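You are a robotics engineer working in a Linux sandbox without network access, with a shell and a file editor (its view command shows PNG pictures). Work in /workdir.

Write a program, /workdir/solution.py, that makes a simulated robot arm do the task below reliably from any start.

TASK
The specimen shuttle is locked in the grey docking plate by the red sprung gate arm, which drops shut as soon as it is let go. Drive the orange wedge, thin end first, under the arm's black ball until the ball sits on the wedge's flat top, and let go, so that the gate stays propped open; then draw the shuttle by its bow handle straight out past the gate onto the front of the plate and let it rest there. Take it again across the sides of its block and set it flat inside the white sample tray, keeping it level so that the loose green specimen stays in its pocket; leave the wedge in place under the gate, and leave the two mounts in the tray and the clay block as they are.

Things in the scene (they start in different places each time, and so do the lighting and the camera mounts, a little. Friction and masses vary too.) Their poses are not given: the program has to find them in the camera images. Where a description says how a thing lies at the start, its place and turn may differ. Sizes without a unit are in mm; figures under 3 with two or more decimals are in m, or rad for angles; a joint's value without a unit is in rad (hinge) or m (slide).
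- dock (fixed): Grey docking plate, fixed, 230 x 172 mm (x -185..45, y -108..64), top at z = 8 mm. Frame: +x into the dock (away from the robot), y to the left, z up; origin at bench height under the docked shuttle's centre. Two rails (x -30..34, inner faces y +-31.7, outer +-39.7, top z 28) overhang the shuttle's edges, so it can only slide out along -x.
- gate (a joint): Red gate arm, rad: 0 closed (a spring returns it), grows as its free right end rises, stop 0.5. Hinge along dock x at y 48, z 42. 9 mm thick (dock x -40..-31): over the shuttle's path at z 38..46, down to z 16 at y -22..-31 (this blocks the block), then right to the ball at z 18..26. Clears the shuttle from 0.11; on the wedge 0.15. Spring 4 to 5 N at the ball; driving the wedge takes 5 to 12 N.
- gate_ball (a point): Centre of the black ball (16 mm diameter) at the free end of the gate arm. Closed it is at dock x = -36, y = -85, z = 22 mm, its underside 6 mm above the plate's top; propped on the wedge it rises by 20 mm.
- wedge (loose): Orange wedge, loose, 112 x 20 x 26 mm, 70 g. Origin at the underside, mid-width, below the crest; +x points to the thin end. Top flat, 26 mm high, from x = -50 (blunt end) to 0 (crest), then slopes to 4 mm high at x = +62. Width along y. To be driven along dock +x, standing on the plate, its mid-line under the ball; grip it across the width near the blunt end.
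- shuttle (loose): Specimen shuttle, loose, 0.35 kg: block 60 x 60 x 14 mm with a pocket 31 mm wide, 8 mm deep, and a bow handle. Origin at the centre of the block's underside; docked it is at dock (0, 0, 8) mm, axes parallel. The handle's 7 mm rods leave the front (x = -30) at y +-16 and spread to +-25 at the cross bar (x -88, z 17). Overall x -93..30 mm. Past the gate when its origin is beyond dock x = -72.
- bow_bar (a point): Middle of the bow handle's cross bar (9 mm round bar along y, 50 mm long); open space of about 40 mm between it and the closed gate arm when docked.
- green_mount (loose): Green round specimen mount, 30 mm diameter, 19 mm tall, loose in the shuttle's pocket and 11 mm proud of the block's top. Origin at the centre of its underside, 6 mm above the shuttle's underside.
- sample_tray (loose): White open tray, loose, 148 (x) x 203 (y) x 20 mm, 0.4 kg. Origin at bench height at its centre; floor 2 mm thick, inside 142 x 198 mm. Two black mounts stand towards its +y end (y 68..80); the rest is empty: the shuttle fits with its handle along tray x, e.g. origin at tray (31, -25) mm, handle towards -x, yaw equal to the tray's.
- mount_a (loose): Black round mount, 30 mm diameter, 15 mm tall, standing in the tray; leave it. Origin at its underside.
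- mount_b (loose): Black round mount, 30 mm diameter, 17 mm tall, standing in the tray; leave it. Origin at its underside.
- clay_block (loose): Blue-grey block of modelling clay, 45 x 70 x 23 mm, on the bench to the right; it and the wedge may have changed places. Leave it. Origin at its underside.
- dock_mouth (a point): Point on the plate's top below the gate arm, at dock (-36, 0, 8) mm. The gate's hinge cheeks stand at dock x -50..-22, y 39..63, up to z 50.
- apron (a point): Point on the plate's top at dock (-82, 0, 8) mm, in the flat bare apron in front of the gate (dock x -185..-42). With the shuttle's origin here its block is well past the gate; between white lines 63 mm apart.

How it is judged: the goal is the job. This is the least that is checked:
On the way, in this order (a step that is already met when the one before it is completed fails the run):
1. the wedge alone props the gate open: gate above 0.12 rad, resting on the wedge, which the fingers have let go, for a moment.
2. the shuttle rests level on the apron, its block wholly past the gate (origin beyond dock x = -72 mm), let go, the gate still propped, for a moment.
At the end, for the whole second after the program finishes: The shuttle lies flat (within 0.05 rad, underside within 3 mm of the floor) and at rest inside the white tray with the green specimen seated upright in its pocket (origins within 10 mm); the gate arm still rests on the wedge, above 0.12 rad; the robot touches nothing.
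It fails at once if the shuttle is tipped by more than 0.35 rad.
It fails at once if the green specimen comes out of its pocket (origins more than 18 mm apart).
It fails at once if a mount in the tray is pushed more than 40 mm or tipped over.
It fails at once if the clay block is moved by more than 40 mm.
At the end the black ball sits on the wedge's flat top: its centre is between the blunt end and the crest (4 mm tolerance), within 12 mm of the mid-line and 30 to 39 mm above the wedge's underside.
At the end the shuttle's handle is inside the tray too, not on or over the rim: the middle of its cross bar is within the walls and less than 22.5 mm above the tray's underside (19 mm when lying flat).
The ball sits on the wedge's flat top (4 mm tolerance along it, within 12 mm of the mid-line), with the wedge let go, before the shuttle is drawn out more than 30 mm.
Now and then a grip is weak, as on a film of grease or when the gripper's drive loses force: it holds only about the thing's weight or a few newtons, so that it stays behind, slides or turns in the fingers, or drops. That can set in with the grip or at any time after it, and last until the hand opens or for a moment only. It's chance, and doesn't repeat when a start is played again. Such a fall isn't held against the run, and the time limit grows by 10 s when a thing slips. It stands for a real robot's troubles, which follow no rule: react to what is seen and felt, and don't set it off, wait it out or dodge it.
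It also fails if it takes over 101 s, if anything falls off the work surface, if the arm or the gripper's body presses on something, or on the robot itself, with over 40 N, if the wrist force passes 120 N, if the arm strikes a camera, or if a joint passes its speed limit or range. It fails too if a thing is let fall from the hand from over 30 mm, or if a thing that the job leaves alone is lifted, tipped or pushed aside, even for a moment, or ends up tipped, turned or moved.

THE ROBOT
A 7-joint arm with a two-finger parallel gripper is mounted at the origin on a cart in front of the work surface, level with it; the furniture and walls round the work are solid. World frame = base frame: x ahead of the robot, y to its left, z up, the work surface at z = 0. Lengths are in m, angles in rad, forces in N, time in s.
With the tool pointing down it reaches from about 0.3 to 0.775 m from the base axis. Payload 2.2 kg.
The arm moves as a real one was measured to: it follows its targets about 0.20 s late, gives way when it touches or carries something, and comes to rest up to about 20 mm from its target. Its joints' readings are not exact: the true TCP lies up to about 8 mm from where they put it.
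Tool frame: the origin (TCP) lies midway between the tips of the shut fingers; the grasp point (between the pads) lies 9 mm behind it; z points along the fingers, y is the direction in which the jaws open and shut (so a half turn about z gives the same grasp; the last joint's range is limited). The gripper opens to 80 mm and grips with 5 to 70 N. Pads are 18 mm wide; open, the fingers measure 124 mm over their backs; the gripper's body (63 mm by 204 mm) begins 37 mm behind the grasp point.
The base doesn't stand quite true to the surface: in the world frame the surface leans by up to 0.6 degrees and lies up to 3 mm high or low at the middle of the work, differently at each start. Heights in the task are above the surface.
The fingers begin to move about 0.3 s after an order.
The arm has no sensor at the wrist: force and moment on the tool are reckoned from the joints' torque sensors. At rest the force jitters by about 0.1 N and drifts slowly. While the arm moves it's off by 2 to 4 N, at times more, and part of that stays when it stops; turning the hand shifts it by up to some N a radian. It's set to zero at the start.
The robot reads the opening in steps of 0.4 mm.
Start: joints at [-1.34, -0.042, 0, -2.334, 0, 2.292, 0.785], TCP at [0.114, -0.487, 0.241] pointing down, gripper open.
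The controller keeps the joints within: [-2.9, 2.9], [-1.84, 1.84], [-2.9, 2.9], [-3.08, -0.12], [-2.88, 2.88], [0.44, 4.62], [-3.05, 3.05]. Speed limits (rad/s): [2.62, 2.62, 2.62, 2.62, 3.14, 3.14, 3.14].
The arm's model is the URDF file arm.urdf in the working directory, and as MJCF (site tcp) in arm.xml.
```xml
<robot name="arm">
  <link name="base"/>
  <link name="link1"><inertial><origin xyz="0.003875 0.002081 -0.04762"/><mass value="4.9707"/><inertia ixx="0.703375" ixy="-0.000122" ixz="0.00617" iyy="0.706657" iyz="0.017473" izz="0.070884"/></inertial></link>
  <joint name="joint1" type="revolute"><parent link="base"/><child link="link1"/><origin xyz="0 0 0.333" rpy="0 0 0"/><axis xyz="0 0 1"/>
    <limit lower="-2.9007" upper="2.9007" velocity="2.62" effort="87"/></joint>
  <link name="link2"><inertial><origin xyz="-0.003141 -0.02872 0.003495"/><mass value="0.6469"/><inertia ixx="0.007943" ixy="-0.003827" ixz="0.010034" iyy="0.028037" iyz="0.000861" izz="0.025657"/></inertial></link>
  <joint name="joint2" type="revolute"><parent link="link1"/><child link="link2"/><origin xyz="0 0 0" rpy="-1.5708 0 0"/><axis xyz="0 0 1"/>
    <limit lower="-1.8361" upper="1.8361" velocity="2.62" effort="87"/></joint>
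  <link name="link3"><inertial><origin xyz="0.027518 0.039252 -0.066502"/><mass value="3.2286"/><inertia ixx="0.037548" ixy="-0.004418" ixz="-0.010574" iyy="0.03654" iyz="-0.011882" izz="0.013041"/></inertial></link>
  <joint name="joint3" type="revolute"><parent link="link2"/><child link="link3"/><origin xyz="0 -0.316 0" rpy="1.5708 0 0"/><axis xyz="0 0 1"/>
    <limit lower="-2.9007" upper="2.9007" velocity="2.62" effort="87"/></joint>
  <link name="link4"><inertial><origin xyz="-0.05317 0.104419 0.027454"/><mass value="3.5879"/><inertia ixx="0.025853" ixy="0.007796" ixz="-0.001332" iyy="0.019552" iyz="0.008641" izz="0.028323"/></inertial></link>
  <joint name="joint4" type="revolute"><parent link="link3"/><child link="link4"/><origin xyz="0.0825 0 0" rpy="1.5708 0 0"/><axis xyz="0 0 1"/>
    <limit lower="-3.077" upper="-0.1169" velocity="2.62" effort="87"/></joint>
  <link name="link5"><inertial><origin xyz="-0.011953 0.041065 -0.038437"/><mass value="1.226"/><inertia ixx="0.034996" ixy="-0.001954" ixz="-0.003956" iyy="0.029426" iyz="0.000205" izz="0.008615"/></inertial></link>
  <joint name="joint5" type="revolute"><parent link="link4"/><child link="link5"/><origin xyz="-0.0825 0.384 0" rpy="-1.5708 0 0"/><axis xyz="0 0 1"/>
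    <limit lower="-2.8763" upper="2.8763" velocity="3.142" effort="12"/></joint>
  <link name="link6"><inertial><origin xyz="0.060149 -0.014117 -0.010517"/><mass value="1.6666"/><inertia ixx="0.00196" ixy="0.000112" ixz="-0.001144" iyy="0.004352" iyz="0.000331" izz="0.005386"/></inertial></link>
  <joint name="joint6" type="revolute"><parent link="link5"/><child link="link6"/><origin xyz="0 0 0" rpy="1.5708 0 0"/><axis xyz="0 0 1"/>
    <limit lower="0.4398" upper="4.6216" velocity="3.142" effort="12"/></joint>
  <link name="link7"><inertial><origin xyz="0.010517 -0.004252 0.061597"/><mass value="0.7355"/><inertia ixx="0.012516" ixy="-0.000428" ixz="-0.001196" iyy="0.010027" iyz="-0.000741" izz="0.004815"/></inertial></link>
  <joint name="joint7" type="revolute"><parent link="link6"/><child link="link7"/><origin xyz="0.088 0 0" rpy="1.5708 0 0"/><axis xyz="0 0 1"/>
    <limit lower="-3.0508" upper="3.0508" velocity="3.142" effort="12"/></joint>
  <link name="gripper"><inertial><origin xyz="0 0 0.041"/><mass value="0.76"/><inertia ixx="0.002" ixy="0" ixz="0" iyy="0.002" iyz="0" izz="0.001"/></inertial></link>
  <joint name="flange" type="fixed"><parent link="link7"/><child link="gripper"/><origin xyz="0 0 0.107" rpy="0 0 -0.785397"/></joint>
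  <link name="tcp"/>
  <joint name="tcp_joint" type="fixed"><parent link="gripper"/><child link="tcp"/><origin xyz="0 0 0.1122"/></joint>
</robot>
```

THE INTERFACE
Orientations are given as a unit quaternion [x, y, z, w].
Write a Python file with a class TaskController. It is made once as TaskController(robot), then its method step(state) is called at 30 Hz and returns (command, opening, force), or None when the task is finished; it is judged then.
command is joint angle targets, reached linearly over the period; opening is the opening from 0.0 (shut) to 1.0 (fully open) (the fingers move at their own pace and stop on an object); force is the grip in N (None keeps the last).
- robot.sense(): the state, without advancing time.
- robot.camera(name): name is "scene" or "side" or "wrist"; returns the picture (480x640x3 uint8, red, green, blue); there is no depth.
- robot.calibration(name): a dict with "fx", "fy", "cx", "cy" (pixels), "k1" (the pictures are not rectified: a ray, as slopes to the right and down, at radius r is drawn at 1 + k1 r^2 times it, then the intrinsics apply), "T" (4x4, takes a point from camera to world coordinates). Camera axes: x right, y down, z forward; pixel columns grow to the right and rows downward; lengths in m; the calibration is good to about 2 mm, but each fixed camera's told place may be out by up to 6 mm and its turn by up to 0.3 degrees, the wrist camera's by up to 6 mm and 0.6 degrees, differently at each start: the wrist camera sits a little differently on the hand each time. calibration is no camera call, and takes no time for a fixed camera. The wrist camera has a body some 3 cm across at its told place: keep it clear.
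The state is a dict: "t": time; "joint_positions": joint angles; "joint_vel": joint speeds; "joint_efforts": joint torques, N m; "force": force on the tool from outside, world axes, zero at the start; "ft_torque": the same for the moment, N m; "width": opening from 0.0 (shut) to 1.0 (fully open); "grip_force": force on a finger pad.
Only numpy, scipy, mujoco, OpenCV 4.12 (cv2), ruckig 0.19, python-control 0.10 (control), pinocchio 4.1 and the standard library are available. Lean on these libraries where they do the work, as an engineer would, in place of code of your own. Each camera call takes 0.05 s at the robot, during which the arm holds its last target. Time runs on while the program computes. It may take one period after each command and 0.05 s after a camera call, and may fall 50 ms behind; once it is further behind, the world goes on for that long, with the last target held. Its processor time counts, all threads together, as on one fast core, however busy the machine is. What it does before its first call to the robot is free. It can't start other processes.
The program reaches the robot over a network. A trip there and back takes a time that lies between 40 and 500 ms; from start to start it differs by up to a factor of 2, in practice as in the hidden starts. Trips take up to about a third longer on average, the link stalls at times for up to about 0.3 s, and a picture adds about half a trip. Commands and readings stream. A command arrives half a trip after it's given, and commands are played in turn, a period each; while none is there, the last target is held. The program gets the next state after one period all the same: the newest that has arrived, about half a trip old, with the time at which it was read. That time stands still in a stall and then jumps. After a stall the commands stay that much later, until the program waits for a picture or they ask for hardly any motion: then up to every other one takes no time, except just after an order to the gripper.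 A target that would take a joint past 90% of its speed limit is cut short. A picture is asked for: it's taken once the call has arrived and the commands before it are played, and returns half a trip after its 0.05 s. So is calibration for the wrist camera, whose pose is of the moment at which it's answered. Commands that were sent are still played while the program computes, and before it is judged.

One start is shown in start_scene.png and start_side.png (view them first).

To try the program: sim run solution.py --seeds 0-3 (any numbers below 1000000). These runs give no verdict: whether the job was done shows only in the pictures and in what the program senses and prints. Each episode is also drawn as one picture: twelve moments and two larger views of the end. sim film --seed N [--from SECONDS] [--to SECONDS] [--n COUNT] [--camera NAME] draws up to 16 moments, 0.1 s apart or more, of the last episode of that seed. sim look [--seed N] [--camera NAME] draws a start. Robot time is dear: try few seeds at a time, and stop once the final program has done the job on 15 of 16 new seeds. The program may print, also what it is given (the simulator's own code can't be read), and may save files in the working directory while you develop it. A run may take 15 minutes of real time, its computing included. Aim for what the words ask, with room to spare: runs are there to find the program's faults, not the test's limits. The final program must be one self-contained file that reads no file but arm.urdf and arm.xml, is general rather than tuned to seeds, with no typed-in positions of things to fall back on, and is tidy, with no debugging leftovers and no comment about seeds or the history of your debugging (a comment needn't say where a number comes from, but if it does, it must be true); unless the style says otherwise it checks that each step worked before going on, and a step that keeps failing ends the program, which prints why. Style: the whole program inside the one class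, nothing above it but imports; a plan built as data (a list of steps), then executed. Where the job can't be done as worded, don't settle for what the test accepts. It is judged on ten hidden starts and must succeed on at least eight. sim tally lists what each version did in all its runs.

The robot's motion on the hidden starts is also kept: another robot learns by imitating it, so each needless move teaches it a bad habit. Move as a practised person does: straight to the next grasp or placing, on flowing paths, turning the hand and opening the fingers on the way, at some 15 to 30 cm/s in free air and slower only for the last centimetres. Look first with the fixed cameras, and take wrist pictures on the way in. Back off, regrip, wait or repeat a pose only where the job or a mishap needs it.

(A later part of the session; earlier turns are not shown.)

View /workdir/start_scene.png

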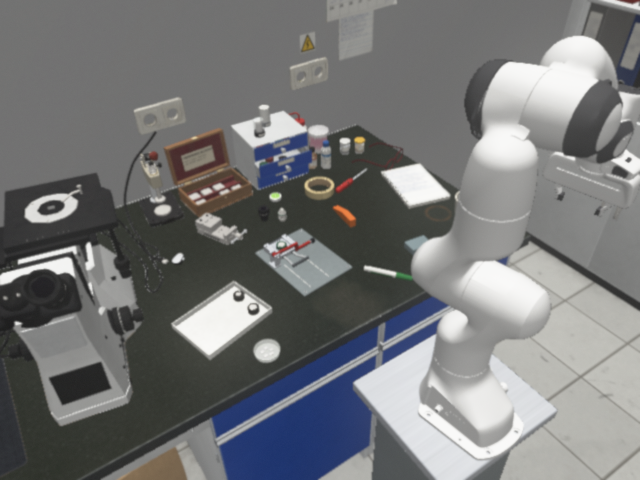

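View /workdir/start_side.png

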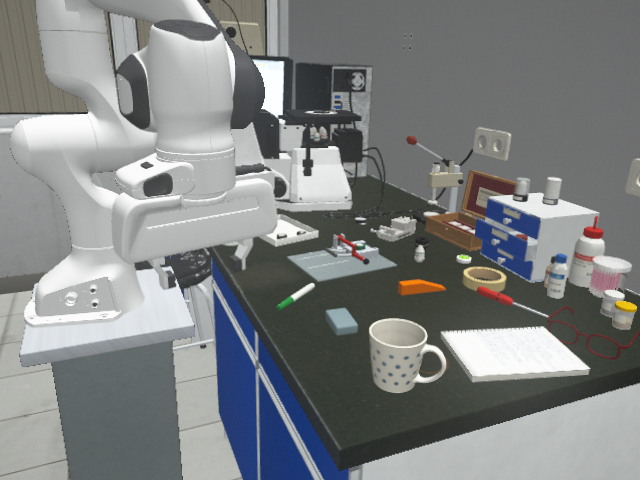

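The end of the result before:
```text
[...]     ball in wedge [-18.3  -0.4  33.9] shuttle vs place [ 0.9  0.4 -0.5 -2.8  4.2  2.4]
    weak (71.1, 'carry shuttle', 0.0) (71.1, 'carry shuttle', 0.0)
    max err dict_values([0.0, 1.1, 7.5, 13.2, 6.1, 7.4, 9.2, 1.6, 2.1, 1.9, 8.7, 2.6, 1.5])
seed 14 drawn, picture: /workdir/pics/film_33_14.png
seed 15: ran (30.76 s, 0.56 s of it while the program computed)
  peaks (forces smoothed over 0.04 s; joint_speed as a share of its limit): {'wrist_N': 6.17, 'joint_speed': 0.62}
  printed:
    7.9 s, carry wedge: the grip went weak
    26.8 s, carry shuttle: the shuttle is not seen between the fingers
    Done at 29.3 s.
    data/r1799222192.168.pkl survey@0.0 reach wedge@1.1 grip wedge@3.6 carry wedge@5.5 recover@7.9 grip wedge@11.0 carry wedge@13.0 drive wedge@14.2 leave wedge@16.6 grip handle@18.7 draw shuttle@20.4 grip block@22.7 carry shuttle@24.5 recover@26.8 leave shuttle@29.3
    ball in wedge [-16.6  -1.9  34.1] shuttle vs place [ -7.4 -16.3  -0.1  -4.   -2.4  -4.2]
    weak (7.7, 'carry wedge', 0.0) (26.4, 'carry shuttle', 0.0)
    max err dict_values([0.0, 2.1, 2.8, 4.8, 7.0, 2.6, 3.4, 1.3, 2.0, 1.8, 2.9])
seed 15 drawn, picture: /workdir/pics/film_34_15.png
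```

```bash
cd /workdir; python show.py data/r1799222057.410.pkl | tail -12; cp m.png m3.png; python show.py data/r1799222155.771.pkl | sed -n 10,60p
```

View /workdir/m3.png

View /workdir/m.png

View /workdir/d.png

```text
19.1 recover 1 orange [ 525.1056 -147.2868  -11.6127 -246.9777  414.4862  463.0468] 0.7
19.1 recover 1 orange [ 536.6695 -158.2552   -0.001  2938.8274    0.        0.    ] 0.24
19.1 recover 1 orange [ 539.4368 -159.3518    6.7027 2924.3523   -0.2696    0.2246] 0.25
19.1 recover 1 orange [ 535.3571 -162.6127    3.1302 2856.2504   53.526   297.3779] 0.51
19.1 recover 1 orange [ 535.9507 -163.1558    3.7959 2848.9982   39.7964  323.7652] 0.51
21.3 recover 1 orange [ 535.1951 -153.904    -0.27   -267.1364   -0.0347    0.7392] 0.54
21.3 recover 1 orange [ 526.6967 -147.9527   -9.2851 -232.0829  546.3887  347.0202] 0.6
21.3 recover 1 orange [ 521.9435 -145.7611  -12.524  -230.1367  539.6655  470.5041] 0.68
21.3 recover 1 orange [ 534.4512 -153.6691   -0.0003 2833.358    -0.       -0.0002] 0.51
21.3 recover 1 orange [ 534.6075 -153.7358    0.2756 2833.5671   -0.1798   -0.7637] 0.51
21.3 recover 1 orange [ 537.3713 -152.797     3.4363 2853.2929  -18.3177  -93.5267] 0.53
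21.3 recover 1 orange [ 536.0372 -152.2571    1.9693 2851.3789   -0.9182  -98.4078] 0.51
9.5 carry wedge 1 orange [ 496.2198 -227.3792   25.868    73.8679    0.4488    1.1935] 1.0
9.5 carry wedge 5 light [ 614.8428 -138.7483    4.6184   92.0448  -19.8376  -13.8521] 0.98
9.5 carry wedge 5 light [ 614.8389 -138.7454    4.6093   92.0735  -19.7912  -13.9194] 0.98
14.2 leave wedge 5 light [ 614.9336 -139.8522    3.0864   90.306    -6.1856  -19.7012] 0.88
14.2 leave wedge 5 light [ 614.932  -139.8513    3.0806   90.3061   -6.1059  -19.7415] 0.87
14.2 leave wedge 1 orange [ 593.3466 -228.4009   12.6469   75.8824   -6.4457  -19.6463] 0.17
16.6 recover 1 orange [ 556.169  -233.1744    9.9914   65.7655    0.2109    0.9237] 0.63
16.6 recover 1 orange [ 560.473  -232.3536    9.3384   66.3841   83.3786   29.8386] 0.58
16.6 recover 1 orange [ 558.1744 -232.6423    9.2338   69.5394  119.8296   23.9308] 0.6
16.6 recover 1 orange [  525.9188  -235.2593    12.6456 -3077.2477     0.        -0.0003] 0.77
16.6 recover 1 orange [  525.4193  -235.2643    11.8668 -3076.1624    -0.2198    -0.5784] 0.81
16.6 recover 1 orange [  525.6529  -234.2348    11.8723 -3084.7569    -9.6846   -39.8577] 0.83
16.6 recover 1 orange [  525.5402  -234.1526    11.6077 -3086.2492   -12.0928   -42.3074] 0.82
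23.3 recover 1 orange [ 506.2652 -209.9573   62.395  2473.9585    2.2735   -2.0613] 0.58
23.3 recover 1 orange [ 505.5763 -209.2714   64.6182 2474.943   -47.9412   -1.6309] 0.56
23.3 recover 1 orange [ 517.9441 -218.8482   64.1146 2449.5458 -407.5592   -0.3717] 0.92
30.1 recover 1 orange [ 481.1749 -236.9164    1.4561  216.6878   -0.0618   -0.1873] 0.75
30.1 recover 1 orange [ 482.3421 -238.2545   11.7363  167.6576 -419.8559  -11.0949] 0.99
30.1 recover 1 orange [ 482.6196 -238.2423   13.6997  162.9902 -449.3513    2.2725] 0.98
35.0 carry wedge 1 orange [ 495.9026 -230.9088   30.3018  127.8222   -6.0016  -14.9324] 0.6
35.0 carry wedge 1 orange [ 497.5207 -231.0944   34.5452  122.1151  -95.0504  -14.5946] 0.86
35.0 carry wedge 1 orange [ 486.3184 -232.4615   33.3924  106.7729 -240.6276  -18.1914] 0.71
35.0 carry wedge 5 light [ 615.2549 -139.8073    3.4865   91.2387  -12.9681  -13.3471] 0.97
35.0 carry wedge 5 light [ 615.2595 -139.8141    3.4941   91.1597  -12.9926  -13.2512] 0.97
36.0 recover 1 orange [ 497.634  -231.2185   34.0939  121.9877  -96.6191  -14.283 ] 0.86
36.0 recover 1 orange [ 497.0239 -231.2916   34.0846  120.4774 -106.9498  -13.8539] 0.86
36.0 recover 1 orange [ 495.9241 -231.4217   33.9709  118.7854 -121.9651  -16.0303] 0.86
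40.7 recover 1 orange [ 499.1544 -239.9581    1.2793  142.564     0.1567   -1.3416] 0.69
40.7 recover 1 orange [ 500.083  -241.2943   10.5389  108.5423 -411.6912  -30.5516] 0.99
40.7 recover 1 orange [ 500.2672 -241.277    11.9804  106.1592 -435.5308  -22.9266] 0.99
44.8 recover 1 orange [ 496.5835 -240.4332   13.2182   82.1297 -423.6378   -5.1088] 0.88
44.8 recover 1 orange [ 495.8414 -240.4715   12.9938   78.6842 -439.3087   -3.2987] 0.87
44.8 recover 1 orange [ 495.9328 -240.4773   12.8971   80.9701 -434.9542   -4.9798] 0.87
49.3 recover 1 orange [ 494.8529 -238.7903    1.3928  143.0283   -0.0561   -0.2732] 0.72
49.3 recover 1 orange [ 495.8625 -240.0636   11.7274   90.2353 -427.7002   -1.2087] 0.99
49.3 recover 1 orange [ 496.1574 -240.0878   13.8204   85.3989 -459.6345   11.038 ] 0.98
53.6 recover 1 orange [  504.1228  -241.0171     5.7962 -3044.8265    -0.0768     1.1377] 0.85
53.6 recover 1 orange [  504.5018  -240.2185    11.9698 -3047.5696    17.4337    49.8651] 0.93
53.6 recover 1 orange [  504.4812  -240.21      12.064  -3047.5646    18.0766    50.8938] 0.93
59.5 carry wedge 1 orange [ 496.5635 -237.3557   29.9172   57.6028  -15.2158  -12.5185] 0.91
59.5 carry wedge 5 light [ 616.1976 -138.6099    4.8719   94.7201  -11.9639   -4.356 ] 0.96
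59.5 carry wedge 5 light [ 616.1977 -138.6136    4.8783   94.6765  -11.9823   -4.2095] 0.96
64.3 leave wedge 5 light [ 614.8283 -140.0301    3.1216   88.9775  -11.1162  -16.8481] 0.83
64.3 leave wedge 5 light [ 614.8243 -140.0348    3.1127   88.9286  -11.1135  -16.8145] 0.83
64.3 leave wedge 1 orange [ 604.675  -226.8151   12.4329   83.1015  -11.6101  -16.9769] 0.79
64.3 leave wedge 2 light [ 615.0305 -139.6532   11.6735   89.447    -9.903   -16.8968] 0.93
68.6 draw shuttle 2 green [ 525.3664 -145.656    11.7251  109.8971  -11.0878  -14.2266] 1.0
73.7 recover 7 light [ 525.7175 -143.8986   11.1065  101.1473   -3.035     2.0897] 0.64
73.7 recover 7 light [ 525.7538 -143.5132   11.2853   99.0413  -10.6243   38.1887] 0.69
73.7 recover 7 light [ 525.7705 -143.4941   11.292   102.1292   -9.3419   40.0234] 0.67
73.7 recover 2 green [ 525.7384 -144.2226   10.6071  111.6669  -10.4428  -16.5278] 0.98
```

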